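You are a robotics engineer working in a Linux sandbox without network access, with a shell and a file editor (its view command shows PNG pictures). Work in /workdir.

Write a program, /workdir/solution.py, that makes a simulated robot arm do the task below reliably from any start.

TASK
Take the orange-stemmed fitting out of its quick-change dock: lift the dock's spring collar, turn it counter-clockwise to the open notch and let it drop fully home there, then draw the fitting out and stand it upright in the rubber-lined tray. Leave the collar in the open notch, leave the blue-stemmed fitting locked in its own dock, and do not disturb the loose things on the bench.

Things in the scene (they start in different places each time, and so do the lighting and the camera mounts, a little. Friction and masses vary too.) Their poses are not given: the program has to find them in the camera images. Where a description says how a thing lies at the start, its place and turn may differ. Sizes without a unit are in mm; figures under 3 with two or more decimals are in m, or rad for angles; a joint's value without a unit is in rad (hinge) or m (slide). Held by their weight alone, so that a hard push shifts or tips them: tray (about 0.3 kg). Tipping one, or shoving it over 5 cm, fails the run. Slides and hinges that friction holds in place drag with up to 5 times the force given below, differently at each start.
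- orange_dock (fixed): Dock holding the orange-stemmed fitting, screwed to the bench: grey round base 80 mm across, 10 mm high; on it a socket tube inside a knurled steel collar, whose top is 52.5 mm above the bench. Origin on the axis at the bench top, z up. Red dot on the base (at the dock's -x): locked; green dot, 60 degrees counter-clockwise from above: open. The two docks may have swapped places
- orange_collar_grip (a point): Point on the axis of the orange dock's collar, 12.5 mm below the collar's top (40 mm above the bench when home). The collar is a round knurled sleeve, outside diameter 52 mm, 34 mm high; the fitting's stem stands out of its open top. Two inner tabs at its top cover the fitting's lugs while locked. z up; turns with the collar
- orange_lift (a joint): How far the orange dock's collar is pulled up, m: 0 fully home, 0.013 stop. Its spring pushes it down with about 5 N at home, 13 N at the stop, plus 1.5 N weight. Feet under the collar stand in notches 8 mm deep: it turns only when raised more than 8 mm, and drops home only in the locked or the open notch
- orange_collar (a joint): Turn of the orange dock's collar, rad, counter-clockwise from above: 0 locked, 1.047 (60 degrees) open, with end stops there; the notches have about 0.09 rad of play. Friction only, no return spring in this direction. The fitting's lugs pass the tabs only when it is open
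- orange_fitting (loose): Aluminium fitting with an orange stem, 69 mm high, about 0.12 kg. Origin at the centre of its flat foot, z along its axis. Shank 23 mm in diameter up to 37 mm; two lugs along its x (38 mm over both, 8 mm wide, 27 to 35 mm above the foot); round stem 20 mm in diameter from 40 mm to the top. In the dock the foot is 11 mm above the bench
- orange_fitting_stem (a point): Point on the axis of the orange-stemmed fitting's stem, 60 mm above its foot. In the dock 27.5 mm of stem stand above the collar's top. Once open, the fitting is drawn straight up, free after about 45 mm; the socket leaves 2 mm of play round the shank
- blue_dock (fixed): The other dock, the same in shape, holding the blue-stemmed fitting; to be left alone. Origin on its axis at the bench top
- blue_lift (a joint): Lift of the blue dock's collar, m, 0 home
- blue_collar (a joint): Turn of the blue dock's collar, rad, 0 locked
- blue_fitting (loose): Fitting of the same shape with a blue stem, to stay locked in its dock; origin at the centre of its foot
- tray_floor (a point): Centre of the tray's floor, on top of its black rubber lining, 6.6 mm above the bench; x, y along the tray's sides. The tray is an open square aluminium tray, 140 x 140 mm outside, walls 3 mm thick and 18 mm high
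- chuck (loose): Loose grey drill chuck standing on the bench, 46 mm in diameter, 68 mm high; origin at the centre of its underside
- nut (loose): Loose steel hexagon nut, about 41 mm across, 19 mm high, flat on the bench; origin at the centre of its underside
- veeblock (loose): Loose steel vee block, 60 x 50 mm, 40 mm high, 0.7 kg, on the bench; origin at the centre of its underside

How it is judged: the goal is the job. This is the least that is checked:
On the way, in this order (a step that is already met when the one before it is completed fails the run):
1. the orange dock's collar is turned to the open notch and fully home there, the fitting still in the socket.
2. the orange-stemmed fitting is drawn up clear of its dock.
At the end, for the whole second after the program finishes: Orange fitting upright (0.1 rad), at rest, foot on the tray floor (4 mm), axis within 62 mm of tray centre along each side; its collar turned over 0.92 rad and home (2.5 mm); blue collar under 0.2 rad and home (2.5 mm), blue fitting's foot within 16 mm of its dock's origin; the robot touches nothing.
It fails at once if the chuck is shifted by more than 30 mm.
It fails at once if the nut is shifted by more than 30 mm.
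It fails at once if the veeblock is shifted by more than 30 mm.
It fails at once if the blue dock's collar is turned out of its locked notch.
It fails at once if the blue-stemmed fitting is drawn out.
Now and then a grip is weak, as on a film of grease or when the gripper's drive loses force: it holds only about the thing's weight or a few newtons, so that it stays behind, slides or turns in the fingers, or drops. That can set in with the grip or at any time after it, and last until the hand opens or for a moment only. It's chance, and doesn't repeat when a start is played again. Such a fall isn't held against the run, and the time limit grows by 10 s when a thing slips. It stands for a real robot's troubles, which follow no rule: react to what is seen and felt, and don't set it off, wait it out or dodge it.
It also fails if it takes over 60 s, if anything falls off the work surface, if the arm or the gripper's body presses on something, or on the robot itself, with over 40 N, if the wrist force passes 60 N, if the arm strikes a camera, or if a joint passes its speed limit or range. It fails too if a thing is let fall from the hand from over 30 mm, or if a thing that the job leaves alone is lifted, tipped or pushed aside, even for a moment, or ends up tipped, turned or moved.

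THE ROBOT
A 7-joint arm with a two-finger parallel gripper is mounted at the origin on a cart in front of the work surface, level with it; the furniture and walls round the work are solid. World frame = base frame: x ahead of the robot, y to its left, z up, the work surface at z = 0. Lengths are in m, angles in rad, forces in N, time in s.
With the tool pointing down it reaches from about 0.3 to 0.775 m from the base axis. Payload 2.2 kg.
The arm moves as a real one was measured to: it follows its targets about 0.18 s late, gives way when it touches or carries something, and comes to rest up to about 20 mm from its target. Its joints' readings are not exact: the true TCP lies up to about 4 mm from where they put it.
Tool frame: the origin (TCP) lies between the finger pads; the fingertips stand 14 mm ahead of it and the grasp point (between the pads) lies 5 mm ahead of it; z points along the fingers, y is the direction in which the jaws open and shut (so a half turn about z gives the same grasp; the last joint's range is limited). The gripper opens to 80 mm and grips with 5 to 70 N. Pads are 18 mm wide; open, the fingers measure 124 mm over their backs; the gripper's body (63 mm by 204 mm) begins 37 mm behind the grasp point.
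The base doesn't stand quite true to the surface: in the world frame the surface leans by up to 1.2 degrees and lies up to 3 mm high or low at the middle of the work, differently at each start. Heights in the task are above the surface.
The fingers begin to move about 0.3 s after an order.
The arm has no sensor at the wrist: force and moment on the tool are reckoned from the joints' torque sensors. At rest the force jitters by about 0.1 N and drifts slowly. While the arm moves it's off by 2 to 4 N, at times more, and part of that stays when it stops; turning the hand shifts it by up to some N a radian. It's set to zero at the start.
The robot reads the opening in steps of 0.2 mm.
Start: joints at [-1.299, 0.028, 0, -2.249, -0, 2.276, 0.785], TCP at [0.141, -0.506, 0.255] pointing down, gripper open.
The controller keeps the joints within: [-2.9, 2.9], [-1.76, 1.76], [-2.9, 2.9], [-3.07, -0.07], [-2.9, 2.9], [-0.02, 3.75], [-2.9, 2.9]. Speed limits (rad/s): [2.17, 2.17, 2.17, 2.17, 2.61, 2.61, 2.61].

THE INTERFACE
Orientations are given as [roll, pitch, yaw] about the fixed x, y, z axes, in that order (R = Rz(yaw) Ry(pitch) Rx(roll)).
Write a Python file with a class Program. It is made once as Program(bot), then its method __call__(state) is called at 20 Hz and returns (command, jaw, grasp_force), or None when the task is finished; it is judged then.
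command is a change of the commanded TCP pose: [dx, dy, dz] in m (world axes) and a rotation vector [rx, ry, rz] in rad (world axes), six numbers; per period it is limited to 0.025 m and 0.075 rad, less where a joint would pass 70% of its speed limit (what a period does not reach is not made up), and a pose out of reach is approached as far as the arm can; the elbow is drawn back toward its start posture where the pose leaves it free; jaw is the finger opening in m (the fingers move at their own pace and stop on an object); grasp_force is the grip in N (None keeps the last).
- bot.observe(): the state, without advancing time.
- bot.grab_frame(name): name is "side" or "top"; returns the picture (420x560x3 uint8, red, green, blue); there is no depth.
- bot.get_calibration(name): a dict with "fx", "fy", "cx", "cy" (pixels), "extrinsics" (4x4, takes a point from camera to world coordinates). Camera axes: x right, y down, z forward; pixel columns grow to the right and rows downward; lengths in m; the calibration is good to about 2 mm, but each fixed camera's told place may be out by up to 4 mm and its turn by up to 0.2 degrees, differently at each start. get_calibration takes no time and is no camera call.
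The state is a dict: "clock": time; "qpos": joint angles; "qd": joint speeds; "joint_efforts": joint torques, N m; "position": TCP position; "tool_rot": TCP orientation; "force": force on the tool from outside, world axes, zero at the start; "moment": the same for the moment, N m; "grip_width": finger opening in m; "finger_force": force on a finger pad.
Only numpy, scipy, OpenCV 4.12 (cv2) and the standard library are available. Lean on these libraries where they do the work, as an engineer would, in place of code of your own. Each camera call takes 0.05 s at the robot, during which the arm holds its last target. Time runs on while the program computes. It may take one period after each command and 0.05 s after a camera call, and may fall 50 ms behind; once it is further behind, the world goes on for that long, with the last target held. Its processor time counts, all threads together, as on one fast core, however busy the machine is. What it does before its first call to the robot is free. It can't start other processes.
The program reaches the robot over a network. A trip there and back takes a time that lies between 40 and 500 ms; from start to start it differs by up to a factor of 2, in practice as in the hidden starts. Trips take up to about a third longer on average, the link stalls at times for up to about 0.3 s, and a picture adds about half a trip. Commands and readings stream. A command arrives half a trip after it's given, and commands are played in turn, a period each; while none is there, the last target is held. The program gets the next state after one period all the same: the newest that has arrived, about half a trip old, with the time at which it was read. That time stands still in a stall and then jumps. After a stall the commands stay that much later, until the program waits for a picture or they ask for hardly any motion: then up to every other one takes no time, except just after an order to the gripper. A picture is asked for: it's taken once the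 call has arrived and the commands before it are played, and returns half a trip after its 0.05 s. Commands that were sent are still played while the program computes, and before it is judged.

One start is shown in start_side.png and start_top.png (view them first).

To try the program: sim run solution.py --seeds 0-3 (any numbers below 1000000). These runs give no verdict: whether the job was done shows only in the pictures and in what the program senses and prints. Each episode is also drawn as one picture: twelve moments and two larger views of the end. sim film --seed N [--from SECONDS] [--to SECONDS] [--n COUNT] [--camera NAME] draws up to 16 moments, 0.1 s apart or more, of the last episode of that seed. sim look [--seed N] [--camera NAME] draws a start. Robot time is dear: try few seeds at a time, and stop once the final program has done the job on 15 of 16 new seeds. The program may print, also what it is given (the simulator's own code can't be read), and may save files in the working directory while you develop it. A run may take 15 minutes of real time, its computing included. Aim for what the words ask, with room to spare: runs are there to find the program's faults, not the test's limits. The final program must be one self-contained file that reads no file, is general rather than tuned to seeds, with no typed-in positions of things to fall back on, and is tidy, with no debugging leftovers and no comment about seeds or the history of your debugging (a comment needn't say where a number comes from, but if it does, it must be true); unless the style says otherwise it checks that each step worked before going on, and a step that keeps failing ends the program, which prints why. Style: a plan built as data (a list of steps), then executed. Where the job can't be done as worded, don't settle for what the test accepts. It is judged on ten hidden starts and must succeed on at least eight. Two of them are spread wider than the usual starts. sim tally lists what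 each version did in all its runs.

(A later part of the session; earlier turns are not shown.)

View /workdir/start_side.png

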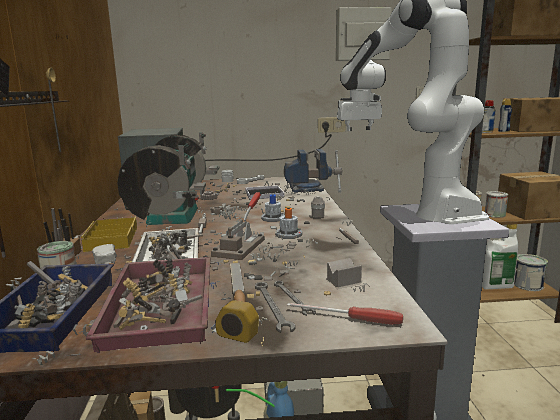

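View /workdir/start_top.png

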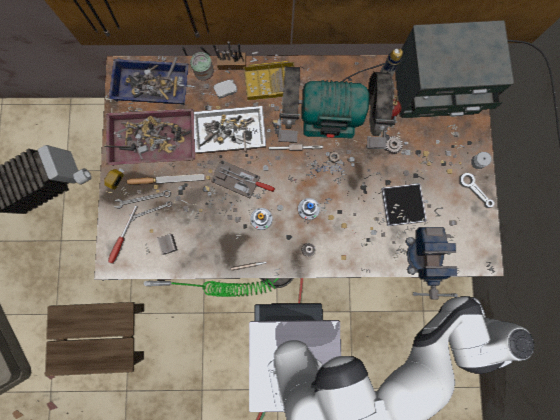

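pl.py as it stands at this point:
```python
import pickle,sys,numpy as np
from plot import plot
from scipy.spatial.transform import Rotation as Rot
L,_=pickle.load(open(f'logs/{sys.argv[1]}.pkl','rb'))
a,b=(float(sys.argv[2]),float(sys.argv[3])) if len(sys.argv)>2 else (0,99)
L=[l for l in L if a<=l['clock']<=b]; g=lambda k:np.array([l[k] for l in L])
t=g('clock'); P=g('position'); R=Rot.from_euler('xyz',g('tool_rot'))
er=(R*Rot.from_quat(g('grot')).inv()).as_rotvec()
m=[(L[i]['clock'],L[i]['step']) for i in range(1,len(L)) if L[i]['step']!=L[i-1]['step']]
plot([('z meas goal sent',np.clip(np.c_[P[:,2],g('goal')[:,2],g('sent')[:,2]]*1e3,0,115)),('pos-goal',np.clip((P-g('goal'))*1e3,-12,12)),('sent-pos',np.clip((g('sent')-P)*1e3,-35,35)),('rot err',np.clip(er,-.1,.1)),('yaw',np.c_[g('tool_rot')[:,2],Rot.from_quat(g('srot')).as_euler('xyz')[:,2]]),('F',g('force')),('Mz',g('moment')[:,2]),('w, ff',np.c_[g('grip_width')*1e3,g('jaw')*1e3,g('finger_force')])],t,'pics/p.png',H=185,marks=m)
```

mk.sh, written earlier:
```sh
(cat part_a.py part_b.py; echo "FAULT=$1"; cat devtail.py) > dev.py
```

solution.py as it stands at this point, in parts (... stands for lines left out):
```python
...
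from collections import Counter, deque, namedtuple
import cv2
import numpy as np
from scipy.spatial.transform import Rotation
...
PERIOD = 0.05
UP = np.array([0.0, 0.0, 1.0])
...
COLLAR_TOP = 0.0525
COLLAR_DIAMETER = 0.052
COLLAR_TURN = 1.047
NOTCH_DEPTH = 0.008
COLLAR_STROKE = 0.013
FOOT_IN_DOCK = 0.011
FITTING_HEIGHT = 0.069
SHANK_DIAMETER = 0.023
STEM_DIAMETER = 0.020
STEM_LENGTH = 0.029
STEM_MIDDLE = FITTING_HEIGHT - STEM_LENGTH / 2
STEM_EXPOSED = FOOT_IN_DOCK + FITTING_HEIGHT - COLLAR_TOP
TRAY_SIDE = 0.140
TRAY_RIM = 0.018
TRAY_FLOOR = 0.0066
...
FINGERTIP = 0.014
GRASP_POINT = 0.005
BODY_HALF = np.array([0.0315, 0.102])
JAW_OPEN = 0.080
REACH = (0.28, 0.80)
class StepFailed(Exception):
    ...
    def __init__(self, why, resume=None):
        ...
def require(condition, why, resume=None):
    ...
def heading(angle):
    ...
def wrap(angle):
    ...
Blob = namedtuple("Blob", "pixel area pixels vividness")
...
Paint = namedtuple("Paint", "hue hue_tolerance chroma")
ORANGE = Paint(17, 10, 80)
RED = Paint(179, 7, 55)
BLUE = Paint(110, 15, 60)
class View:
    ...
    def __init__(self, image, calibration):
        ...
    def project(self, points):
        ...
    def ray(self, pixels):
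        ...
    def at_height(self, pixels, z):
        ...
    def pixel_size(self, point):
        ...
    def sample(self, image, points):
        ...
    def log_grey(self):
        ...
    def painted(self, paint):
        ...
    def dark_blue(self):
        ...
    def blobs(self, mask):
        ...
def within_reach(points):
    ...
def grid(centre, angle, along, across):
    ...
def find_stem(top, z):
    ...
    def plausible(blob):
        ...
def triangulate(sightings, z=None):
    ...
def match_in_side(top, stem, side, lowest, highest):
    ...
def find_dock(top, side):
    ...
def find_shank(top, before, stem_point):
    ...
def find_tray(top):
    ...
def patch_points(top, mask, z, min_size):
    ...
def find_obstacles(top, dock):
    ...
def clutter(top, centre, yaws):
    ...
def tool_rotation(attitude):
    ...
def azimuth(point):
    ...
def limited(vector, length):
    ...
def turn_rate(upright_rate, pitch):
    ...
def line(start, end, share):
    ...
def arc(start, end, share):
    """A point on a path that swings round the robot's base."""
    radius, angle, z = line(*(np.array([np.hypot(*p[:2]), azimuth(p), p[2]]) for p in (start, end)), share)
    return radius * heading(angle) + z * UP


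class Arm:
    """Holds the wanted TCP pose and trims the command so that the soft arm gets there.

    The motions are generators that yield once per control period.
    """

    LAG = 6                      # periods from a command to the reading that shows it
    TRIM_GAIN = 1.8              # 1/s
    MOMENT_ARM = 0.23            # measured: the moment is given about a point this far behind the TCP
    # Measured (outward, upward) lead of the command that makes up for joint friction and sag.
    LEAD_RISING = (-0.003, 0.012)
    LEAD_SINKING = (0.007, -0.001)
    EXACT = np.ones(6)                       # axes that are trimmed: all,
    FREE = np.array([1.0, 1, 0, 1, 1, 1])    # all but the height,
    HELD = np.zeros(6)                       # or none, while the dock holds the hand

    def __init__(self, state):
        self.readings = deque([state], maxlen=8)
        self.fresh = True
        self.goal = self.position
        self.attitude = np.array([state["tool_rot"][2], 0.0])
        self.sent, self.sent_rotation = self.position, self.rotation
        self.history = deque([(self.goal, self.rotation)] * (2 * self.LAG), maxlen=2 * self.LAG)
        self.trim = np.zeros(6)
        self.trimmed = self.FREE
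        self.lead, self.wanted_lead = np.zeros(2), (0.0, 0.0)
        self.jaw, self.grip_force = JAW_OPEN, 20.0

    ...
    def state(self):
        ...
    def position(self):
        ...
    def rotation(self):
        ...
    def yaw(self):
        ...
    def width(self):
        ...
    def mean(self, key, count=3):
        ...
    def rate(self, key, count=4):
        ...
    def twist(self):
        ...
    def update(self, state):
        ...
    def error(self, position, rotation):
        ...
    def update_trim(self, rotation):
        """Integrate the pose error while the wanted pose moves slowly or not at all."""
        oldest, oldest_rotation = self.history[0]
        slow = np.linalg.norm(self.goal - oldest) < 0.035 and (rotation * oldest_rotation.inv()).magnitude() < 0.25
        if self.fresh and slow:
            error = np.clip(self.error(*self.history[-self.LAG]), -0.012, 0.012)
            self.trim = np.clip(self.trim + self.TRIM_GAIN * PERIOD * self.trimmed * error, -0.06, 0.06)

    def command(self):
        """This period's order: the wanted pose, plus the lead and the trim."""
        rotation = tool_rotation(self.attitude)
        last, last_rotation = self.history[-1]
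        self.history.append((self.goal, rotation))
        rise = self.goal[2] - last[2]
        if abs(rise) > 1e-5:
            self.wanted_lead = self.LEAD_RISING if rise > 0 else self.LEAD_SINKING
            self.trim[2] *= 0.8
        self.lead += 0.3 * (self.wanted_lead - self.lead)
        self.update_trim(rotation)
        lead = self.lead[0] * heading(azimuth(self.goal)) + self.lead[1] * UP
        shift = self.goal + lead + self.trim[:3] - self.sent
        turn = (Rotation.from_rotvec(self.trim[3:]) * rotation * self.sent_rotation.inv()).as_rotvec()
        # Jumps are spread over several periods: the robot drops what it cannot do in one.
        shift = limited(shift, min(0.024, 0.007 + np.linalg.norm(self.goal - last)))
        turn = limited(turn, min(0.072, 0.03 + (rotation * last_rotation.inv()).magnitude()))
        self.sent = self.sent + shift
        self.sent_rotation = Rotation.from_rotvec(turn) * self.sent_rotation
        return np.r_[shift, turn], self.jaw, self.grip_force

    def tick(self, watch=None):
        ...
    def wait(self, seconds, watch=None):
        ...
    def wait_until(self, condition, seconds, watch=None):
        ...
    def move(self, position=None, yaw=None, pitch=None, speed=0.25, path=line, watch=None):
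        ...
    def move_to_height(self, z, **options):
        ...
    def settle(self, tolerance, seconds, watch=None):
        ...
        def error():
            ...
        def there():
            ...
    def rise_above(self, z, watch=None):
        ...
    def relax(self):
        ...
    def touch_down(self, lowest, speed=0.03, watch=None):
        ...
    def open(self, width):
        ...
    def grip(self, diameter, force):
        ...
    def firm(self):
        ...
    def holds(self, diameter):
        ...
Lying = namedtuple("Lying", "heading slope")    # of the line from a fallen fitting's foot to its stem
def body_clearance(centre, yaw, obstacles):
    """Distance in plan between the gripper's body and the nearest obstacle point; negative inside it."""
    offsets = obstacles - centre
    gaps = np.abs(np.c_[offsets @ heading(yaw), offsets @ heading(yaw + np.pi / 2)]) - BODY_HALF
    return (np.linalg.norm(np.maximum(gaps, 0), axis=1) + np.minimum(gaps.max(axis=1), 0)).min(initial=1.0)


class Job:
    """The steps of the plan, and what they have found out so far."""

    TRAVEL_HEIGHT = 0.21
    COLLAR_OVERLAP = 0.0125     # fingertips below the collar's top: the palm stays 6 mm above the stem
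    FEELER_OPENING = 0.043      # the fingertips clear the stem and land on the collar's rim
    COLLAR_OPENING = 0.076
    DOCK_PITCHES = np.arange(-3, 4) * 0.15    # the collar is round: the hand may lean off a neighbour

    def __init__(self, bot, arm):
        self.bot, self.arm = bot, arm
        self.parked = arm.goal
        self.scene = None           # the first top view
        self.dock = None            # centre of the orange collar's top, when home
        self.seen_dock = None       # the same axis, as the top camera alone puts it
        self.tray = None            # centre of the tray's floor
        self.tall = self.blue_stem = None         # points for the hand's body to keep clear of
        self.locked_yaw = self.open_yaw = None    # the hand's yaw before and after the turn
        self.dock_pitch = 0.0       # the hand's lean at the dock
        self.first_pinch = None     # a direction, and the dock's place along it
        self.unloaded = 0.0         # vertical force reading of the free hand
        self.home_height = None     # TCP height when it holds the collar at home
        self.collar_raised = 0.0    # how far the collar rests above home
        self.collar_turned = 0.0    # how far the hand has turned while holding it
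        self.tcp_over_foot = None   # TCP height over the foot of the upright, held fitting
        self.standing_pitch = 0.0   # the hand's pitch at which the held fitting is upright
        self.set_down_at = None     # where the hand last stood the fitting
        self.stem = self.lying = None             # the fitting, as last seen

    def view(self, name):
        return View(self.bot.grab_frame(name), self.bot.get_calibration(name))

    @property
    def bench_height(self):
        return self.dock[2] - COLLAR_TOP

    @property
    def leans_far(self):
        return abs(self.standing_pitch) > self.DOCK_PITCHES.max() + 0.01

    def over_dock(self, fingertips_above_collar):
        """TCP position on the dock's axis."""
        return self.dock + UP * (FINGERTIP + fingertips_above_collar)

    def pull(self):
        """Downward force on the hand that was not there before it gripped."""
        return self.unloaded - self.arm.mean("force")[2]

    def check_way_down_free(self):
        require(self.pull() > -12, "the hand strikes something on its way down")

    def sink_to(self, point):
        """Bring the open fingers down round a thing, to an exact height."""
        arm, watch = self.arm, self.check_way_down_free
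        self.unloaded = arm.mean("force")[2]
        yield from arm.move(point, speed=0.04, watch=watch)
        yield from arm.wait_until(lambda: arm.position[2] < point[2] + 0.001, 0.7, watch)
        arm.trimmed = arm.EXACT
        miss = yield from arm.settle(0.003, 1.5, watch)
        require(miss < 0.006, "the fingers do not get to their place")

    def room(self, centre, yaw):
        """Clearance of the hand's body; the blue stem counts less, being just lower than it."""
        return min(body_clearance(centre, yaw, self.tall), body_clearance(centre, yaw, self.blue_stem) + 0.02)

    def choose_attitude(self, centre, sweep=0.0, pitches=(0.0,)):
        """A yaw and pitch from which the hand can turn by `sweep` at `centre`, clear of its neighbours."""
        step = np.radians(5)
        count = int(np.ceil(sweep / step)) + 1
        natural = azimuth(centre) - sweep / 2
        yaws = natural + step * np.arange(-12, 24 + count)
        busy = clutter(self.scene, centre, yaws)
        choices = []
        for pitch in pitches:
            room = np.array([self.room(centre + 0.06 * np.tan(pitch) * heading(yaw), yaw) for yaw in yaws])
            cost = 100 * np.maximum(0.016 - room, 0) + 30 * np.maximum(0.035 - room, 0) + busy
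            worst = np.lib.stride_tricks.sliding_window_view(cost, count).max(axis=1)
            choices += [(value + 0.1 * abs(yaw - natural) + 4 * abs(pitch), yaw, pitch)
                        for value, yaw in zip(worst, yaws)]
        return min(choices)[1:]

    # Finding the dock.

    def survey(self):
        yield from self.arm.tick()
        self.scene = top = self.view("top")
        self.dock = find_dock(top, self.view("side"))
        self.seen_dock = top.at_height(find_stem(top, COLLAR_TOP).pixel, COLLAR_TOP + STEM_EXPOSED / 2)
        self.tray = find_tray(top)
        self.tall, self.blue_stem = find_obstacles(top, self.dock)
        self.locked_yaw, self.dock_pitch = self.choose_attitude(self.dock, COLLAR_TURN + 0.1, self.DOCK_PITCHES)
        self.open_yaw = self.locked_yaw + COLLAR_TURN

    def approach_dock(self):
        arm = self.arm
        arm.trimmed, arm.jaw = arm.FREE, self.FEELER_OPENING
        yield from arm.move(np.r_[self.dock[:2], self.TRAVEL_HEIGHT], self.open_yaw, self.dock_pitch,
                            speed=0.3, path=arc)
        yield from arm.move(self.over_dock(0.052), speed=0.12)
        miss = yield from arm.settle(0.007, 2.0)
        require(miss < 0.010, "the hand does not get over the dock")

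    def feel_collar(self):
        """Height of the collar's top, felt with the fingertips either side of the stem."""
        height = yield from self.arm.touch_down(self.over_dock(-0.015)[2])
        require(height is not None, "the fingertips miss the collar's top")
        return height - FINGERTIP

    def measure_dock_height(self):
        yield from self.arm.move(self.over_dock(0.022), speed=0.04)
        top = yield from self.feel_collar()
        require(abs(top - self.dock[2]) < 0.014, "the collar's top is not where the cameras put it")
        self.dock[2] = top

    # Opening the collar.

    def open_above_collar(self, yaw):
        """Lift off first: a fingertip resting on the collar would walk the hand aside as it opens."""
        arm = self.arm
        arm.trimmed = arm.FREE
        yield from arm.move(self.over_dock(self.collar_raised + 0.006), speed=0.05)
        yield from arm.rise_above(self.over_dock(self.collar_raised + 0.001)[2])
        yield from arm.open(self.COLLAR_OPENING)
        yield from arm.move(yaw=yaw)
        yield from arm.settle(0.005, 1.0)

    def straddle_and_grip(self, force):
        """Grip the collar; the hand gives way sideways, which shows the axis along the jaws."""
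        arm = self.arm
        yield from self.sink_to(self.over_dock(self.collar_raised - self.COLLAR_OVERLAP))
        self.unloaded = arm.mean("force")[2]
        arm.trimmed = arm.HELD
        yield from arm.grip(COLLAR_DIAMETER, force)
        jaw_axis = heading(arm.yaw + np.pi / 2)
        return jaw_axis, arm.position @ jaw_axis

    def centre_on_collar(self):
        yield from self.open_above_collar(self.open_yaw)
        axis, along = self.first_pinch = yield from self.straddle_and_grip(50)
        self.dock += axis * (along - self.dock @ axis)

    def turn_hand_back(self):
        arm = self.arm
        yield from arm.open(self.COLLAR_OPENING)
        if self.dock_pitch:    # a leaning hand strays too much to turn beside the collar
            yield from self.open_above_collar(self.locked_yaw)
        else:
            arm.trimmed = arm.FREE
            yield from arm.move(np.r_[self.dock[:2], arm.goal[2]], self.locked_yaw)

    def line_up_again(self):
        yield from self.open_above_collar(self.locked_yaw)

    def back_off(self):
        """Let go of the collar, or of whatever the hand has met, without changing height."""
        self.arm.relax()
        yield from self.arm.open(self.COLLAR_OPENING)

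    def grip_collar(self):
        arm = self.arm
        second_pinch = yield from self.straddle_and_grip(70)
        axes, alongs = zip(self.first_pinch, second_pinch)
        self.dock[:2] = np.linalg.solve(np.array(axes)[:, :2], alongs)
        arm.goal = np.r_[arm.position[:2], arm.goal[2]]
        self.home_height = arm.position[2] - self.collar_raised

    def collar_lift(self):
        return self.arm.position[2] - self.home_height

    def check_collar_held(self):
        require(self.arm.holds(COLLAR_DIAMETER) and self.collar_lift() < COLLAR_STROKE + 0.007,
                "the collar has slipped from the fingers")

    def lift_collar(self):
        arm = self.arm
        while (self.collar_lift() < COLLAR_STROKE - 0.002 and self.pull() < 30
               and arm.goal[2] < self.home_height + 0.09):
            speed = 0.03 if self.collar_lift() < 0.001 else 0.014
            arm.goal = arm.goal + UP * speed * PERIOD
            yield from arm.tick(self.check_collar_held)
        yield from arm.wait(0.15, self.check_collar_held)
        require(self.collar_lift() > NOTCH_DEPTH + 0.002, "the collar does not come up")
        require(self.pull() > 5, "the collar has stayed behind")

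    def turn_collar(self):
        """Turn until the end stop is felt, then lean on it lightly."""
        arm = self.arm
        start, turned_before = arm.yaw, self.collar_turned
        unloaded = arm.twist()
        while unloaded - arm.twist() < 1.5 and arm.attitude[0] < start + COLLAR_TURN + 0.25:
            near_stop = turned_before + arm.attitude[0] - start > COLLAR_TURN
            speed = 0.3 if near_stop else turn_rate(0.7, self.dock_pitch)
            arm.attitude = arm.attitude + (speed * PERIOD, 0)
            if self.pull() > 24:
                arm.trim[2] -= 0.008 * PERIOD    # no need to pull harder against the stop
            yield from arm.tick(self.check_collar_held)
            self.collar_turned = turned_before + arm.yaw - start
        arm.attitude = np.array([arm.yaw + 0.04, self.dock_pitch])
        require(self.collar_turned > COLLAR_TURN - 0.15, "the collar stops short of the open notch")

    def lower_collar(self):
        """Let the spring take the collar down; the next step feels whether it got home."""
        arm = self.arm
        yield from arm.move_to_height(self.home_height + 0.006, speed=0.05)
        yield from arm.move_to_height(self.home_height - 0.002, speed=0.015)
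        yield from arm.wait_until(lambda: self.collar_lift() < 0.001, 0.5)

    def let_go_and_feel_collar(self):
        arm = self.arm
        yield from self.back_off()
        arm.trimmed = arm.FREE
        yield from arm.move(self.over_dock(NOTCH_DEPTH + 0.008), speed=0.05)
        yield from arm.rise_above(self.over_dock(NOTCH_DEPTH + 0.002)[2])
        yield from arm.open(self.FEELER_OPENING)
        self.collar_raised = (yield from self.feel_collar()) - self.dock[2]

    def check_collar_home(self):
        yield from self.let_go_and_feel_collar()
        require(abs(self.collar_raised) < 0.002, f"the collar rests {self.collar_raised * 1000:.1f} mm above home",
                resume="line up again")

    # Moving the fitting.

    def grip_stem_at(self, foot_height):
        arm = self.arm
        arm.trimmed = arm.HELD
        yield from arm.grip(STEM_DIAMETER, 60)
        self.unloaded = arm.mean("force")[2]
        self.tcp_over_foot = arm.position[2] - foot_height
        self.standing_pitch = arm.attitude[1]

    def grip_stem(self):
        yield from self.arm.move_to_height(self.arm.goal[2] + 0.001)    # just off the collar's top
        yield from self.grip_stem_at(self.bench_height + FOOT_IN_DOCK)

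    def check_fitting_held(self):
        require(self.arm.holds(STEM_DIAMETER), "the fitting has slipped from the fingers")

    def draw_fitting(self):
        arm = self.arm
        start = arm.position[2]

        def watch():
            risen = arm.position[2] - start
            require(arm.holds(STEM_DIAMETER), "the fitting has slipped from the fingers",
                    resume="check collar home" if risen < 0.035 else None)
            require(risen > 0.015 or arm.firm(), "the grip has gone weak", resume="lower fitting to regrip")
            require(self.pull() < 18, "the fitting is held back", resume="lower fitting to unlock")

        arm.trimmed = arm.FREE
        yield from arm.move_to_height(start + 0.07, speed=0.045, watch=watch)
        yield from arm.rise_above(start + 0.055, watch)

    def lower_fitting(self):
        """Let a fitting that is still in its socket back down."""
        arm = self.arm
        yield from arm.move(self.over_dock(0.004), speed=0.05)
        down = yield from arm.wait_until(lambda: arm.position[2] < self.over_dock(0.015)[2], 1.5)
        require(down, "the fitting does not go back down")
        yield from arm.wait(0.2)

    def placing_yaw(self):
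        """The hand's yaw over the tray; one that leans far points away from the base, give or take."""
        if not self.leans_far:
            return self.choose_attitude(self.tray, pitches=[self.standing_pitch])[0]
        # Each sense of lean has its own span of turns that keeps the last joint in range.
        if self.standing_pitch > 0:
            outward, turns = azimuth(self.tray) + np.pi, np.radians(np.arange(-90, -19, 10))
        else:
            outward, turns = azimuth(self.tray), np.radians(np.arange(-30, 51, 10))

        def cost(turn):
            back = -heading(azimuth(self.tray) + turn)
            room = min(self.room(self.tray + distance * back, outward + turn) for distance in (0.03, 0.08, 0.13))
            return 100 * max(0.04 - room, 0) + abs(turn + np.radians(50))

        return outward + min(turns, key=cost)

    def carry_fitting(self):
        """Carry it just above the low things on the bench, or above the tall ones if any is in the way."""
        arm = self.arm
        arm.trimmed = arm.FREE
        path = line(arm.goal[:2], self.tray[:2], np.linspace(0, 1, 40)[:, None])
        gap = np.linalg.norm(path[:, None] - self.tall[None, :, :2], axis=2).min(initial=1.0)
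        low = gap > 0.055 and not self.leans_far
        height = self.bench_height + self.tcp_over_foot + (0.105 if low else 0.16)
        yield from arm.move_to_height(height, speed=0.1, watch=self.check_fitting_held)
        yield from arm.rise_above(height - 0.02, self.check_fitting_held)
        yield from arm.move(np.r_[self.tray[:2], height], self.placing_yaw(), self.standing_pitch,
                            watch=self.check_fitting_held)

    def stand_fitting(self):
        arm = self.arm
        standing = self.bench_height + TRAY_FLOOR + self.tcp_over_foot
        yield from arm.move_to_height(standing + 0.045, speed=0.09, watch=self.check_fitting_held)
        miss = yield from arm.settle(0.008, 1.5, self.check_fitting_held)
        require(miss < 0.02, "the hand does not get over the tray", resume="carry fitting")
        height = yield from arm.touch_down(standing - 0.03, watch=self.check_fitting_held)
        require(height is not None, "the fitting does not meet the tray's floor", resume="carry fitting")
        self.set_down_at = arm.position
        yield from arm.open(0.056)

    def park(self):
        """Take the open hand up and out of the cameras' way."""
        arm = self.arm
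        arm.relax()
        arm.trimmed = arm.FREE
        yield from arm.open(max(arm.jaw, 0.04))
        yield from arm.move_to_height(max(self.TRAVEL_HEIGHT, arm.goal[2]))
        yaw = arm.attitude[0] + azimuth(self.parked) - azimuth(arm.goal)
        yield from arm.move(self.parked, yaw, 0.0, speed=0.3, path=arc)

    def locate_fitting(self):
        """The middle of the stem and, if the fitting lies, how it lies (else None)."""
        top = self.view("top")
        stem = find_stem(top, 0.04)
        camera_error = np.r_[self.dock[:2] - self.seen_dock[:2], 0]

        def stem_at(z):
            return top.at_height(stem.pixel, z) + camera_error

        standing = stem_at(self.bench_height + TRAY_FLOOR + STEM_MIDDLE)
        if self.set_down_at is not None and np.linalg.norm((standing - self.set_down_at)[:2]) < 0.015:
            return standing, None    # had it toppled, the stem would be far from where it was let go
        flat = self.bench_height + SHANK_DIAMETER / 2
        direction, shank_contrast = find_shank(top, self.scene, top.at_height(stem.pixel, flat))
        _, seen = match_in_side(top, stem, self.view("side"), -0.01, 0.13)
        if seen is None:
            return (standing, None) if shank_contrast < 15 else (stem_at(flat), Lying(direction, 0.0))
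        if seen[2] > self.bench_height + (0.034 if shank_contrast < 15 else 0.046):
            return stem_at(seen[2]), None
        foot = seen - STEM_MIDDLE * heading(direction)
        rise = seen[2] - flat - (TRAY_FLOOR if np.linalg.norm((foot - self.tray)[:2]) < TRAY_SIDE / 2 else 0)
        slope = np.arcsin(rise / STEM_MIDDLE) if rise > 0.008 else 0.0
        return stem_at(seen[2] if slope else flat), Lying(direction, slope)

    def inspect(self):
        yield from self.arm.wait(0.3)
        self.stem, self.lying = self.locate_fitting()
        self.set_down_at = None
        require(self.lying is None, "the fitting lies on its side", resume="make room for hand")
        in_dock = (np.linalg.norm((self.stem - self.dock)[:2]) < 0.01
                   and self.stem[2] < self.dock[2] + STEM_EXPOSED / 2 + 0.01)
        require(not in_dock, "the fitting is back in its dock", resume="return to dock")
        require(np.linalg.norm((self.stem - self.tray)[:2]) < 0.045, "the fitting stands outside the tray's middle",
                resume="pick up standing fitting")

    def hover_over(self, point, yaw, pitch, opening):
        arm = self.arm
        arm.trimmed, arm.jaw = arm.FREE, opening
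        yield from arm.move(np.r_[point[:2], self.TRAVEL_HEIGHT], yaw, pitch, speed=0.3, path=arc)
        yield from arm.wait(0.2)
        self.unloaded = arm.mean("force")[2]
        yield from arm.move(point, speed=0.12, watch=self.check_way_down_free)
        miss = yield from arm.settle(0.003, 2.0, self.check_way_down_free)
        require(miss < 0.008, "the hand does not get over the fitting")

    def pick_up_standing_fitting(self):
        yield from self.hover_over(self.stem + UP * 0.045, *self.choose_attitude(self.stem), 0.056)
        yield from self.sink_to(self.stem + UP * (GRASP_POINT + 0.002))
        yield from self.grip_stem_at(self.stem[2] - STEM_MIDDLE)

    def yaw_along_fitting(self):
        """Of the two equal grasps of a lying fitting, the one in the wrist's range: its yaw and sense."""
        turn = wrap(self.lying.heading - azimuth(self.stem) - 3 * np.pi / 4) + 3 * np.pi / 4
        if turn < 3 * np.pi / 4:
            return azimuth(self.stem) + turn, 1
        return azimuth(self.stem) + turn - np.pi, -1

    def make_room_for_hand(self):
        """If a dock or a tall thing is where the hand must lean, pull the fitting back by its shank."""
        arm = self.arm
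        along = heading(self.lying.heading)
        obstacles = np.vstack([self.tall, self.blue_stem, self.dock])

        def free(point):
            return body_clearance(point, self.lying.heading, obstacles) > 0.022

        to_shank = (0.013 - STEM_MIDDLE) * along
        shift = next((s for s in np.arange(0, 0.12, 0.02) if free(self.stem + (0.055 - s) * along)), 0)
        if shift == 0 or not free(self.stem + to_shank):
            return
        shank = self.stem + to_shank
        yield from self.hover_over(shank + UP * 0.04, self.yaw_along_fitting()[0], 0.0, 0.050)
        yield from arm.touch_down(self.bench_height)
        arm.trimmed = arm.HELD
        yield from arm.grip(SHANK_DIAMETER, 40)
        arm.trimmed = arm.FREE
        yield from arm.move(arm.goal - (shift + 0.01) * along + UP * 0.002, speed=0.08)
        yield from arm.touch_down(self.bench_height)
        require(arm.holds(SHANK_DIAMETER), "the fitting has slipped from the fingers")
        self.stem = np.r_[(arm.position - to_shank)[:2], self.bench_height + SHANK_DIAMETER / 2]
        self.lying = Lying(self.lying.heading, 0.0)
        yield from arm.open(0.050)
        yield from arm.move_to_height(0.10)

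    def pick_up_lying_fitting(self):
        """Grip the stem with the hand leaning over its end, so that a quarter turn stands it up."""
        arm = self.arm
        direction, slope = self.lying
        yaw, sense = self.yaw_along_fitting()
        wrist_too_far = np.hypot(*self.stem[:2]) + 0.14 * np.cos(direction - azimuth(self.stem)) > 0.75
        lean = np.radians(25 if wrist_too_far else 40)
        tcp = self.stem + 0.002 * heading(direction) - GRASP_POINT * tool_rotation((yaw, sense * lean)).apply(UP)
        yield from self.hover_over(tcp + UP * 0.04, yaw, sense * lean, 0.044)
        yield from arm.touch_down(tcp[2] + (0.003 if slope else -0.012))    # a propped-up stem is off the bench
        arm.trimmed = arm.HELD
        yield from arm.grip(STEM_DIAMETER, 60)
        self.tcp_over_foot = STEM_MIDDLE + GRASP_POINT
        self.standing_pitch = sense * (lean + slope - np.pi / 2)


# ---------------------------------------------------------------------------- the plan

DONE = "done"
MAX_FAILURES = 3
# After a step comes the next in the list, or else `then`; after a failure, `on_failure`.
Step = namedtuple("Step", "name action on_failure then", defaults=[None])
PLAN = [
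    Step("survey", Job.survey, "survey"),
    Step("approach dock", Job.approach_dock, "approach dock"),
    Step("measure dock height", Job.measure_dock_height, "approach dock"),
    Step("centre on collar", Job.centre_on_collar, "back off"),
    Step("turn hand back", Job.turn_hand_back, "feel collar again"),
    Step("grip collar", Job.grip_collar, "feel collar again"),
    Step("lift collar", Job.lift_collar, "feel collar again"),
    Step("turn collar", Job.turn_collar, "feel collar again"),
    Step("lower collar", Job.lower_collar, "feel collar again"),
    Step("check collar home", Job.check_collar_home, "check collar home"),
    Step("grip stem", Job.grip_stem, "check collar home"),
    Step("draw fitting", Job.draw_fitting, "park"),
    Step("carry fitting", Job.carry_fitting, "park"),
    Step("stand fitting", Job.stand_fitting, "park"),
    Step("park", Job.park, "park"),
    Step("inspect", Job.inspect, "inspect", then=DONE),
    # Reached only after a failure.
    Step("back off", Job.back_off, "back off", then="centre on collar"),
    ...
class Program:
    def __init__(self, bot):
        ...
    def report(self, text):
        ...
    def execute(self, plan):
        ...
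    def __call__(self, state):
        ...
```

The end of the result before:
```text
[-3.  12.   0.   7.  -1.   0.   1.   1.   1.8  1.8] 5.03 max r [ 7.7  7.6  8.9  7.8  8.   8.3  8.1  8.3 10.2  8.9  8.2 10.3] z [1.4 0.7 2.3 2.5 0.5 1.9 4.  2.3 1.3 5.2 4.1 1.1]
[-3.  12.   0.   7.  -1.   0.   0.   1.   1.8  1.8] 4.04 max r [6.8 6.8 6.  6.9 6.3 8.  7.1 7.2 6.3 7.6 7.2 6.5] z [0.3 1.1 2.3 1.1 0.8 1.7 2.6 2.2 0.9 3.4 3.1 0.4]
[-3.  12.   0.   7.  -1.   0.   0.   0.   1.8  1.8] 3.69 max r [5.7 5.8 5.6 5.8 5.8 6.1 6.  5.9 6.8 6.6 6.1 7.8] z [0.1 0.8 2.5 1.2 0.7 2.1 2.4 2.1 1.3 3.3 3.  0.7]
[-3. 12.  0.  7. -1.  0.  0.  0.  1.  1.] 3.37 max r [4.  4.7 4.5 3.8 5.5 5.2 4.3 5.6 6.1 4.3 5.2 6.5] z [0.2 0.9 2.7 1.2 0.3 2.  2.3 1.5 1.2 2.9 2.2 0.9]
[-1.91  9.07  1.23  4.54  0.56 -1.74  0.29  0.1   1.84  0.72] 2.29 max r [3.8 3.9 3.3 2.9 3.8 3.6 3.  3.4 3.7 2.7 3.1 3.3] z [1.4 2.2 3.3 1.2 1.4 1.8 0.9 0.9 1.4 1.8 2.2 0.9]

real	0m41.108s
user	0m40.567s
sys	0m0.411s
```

```bash
cd /workdir; python3 - <<'E'
s=open('part_b.py').read()
def rep(a,b,n=1):
    global s
    assert s.count(a)==n,(a,s.count(a)); s=s.replace(a,b)
a=s.index("    LAG = 6"); b=s.index("    EXACT = ")
s=s[:a]+'''    LAG = 6               # periods from a command to the reading that shows it
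    MOMENT_ARM = 0.23     # the moment is reported about a point this far behind the TCP
    TRIM_GAINS = np.array([1.8, 1.8, 1.8, 0.8, 0.8, 1.8])    # 1/s
    # Lead of the command (outward, upward, tilt) that makes up for joint friction and sag.
    LEAD_RISING = (-0.002, 0.0095, 0.012)
    LEAD_SINKING = (0.0045, 0.0, -0.017)
'''+s[b:]
rep("self.lead, self.wanted_lead = np.zeros(2), (0.0, 0.0)","self.lead, self.wanted_lead = np.zeros(3), (0.0, 0.0, 0.0)")
rep("self.TRIM_GAIN *","self.TRIM_GAINS *")
a=s.index("    def command(self)"); b=s.index("        # Jumps are spread")
s=s[:a]+'''    def update_lead(self, rise):
        """The lead for the last vertical direction, as a pose offset; it takes over from the trim."""
        outward, sideways = (heading(azimuth(self.goal) + angle) for angle in (0, np.pi / 2))
        axes = np.array([np.r_[outward, 0, 0, 0], np.r_[UP, 0, 0, 0], np.r_[0, 0, 0, sideways]])
        if abs(rise) > 1e-5:
            wanted = self.LEAD_RISING if rise > 0 else self.LEAD_SINKING
            if wanted != self.wanted_lead:
                self.trim -= 0.8 * (axes @ self.trim) @ axes
            self.wanted_lead = wanted
            self.trim[2] *= 0.8
        self.lead += 0.3 * (self.wanted_lead - self.lead)
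        return self.lead @ axes

    def command(self):
        """This period's order: the wanted pose, plus the lead and the trim."""
        rotation = tool_rotation(self.attitude)
        last, last_rotation = self.history[-1]
        self.history.append((self.goal, rotation))
        lead = self.update_lead(self.goal[2] - last[2])
        self.update_trim(rotation)
        offset = lead + self.trim
        shift = self.goal + offset[:3] - self.sent
        turn = (Rotation.from_rotvec(offset[3:]) * rotation * self.sent_rotation.inv()).as_rotvec()
'''+s[b:]
rep("self.arm.goal[2] + 0.001)    # just","self.arm.goal[2] + 0.003)    # just")
rep("COLLAR_OPENING = 0.076","COLLAR_OPENING = 0.079")
rep('''    def back_off(self):
        """Let go of the collar, or of whatever the hand has met, without changing height."""
        self.arm.relax()
        yield from self.arm.open(self.COLLAR_OPENING)

''','')
rep('''        yield from self.back_off()
''','''        arm.relax()
        yield from arm.open(self.COLLAR_OPENING)
''')
rep('''    # Opening the collar.
''','''    def pinch(self, diameter, force):
        """Grip a part of the dock. The hand gives way sideways, which shows the axis along the jaws."""
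        arm = self.arm
        arm.trimmed = arm.HELD
        yield from arm.grip(diameter, force)
        jaw_axis = heading(arm.yaw + np.pi / 2)
        along = arm.position @ jaw_axis
        self.dock += jaw_axis * (along - self.dock @ jaw_axis)
        return jaw_axis, along

    def centre_on_stem(self):
        """Coarse centring, for when the cameras are too far out for the fingers to find the collar."""
        arm = self.arm
        arm.relax()
        yield from arm.open(self.COLLAR_OPENING)
        arm.trimmed = arm.FREE
        yield from self.sink_to(self.over_dock(0.012))
        yield from self.pinch(STEM_DIAMETER, 40)
        yield from arm.open(self.FEELER_OPENING)
        arm.trimmed = arm.FREE

    # Opening the collar.
''')
a=s.index("    def straddle_and_grip"); b=s.index("    def turn_hand_back")
s=s[:a]+'''    def straddle_and_grip(self, force):
        yield from self.sink_to(self.over_dock(self.collar_raised - self.COLLAR_OVERLAP))
        self.unloaded = self.arm.mean("force")[2]
        return (yield from self.pinch(COLLAR_DIAMETER, force))

    def centre_on_collar(self):
        yield from self.open_above_collar(self.open_yaw)
        self.first_pinch = yield from self.straddle_and_grip(50)

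'''+s[b:]
rep('Job.centre_on_collar, "back off")','Job.centre_on_collar, "centre on stem")')
rep('Job.measure_dock_height, "approach dock")','Job.measure_dock_height, "centre on stem")')
rep('Step("back off", Job.back_off, "back off", then="centre on collar")','Step("centre on stem", Job.centre_on_stem, "centre on stem", then="measure dock height")')
open('part_b.py','w').write(s)
E
cat part_a.py part_b.py > solution.py; sh mk.sh None; sim run dev.py --seeds 103; cat >> dev.py <<'E'
_s=PLAN[0].action
def _bad(j):
    yield from _s(j)
    j.dock+=0.017*heading(j.open_yaw+np.pi/2)+0.006*heading(j.open_yaw)
PLAN[0]=PLAN[0]._replace(action=_bad)
E
sim run dev.py --seeds 114; python3 pl.py 19
```

View /workdir/pics/p.png

```text
seed 103: ran (42.04 s, 0.53 s of it while the program computed)
  peaks (forces smoothed over 0.04 s; joint_speed as a share of its limit): {'wrist_N': 23.08, 'joint_speed': 0.33}
  printed:
    /workdir/logs/19.pkl
     40.4 s  done: the collar is home in the open notch and the fitting stands in the tray
    approach dock 0.0 | measure dock height 6.5 | centre on collar 8.7 | turn hand back 12.6 | grip collar 15.8 | lift collar 17.7 | turn collar 19.9 | lower collar 22.4 | check collar home 23.6 | grip stem 27.8 | draw fitting 29.0 | carry fitting 30.6 | stand fitting 33.8 | park 37.5 | inspect 40.1
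    dock [0.6084 0.0182 0.0503] seen [0.6098 0.0266 0.0662] tray [ 0.62  -0.274  0.007] raised 0.0001 turned 1.076 yaw 1.13 stem [ 0.61979212 -0.27483446  0.05889862]
seed 103 drawn, picture: /workdir/pics/film_27_103.png
1 run
seed 114: ran (32.95 s, 0.46 s of it while the program computed)
  peaks (forces smoothed over 0.04 s; joint_speed as a share of its limit): {'wrist_N': 26.67, 'joint_speed': 0.4}
  printed:
    /workdir/logs/20.pkl
     31.3 s  done: the collar is home in the open notch and the fitting stands in the tray
    approach dock 0.0 | measure dock height 3.6 | centre on collar 5.6 | turn hand back 8.7 | grip collar 10.6 | lift collar 12.4 | turn collar 13.9 | lower collar 16.1 | check collar home 17.3 | grip stem 20.5 | draw fitting 21.5 | carry fitting 23.1 | stand fitting 24.3 | park 28.8 | inspect 31.0
    dock [ 0.4499 -0.1508  0.0519] seen [ 0.4422 -0.1556  0.0662] tray [ 0.432 -0.294  0.007] raised -0.0 turned 1.079 yaw -1.96 stem [ 0.43738465 -0.29886849  0.06050608]
seed 114 drawn, picture: /workdir/pics/film_28_114.png
1 run
```

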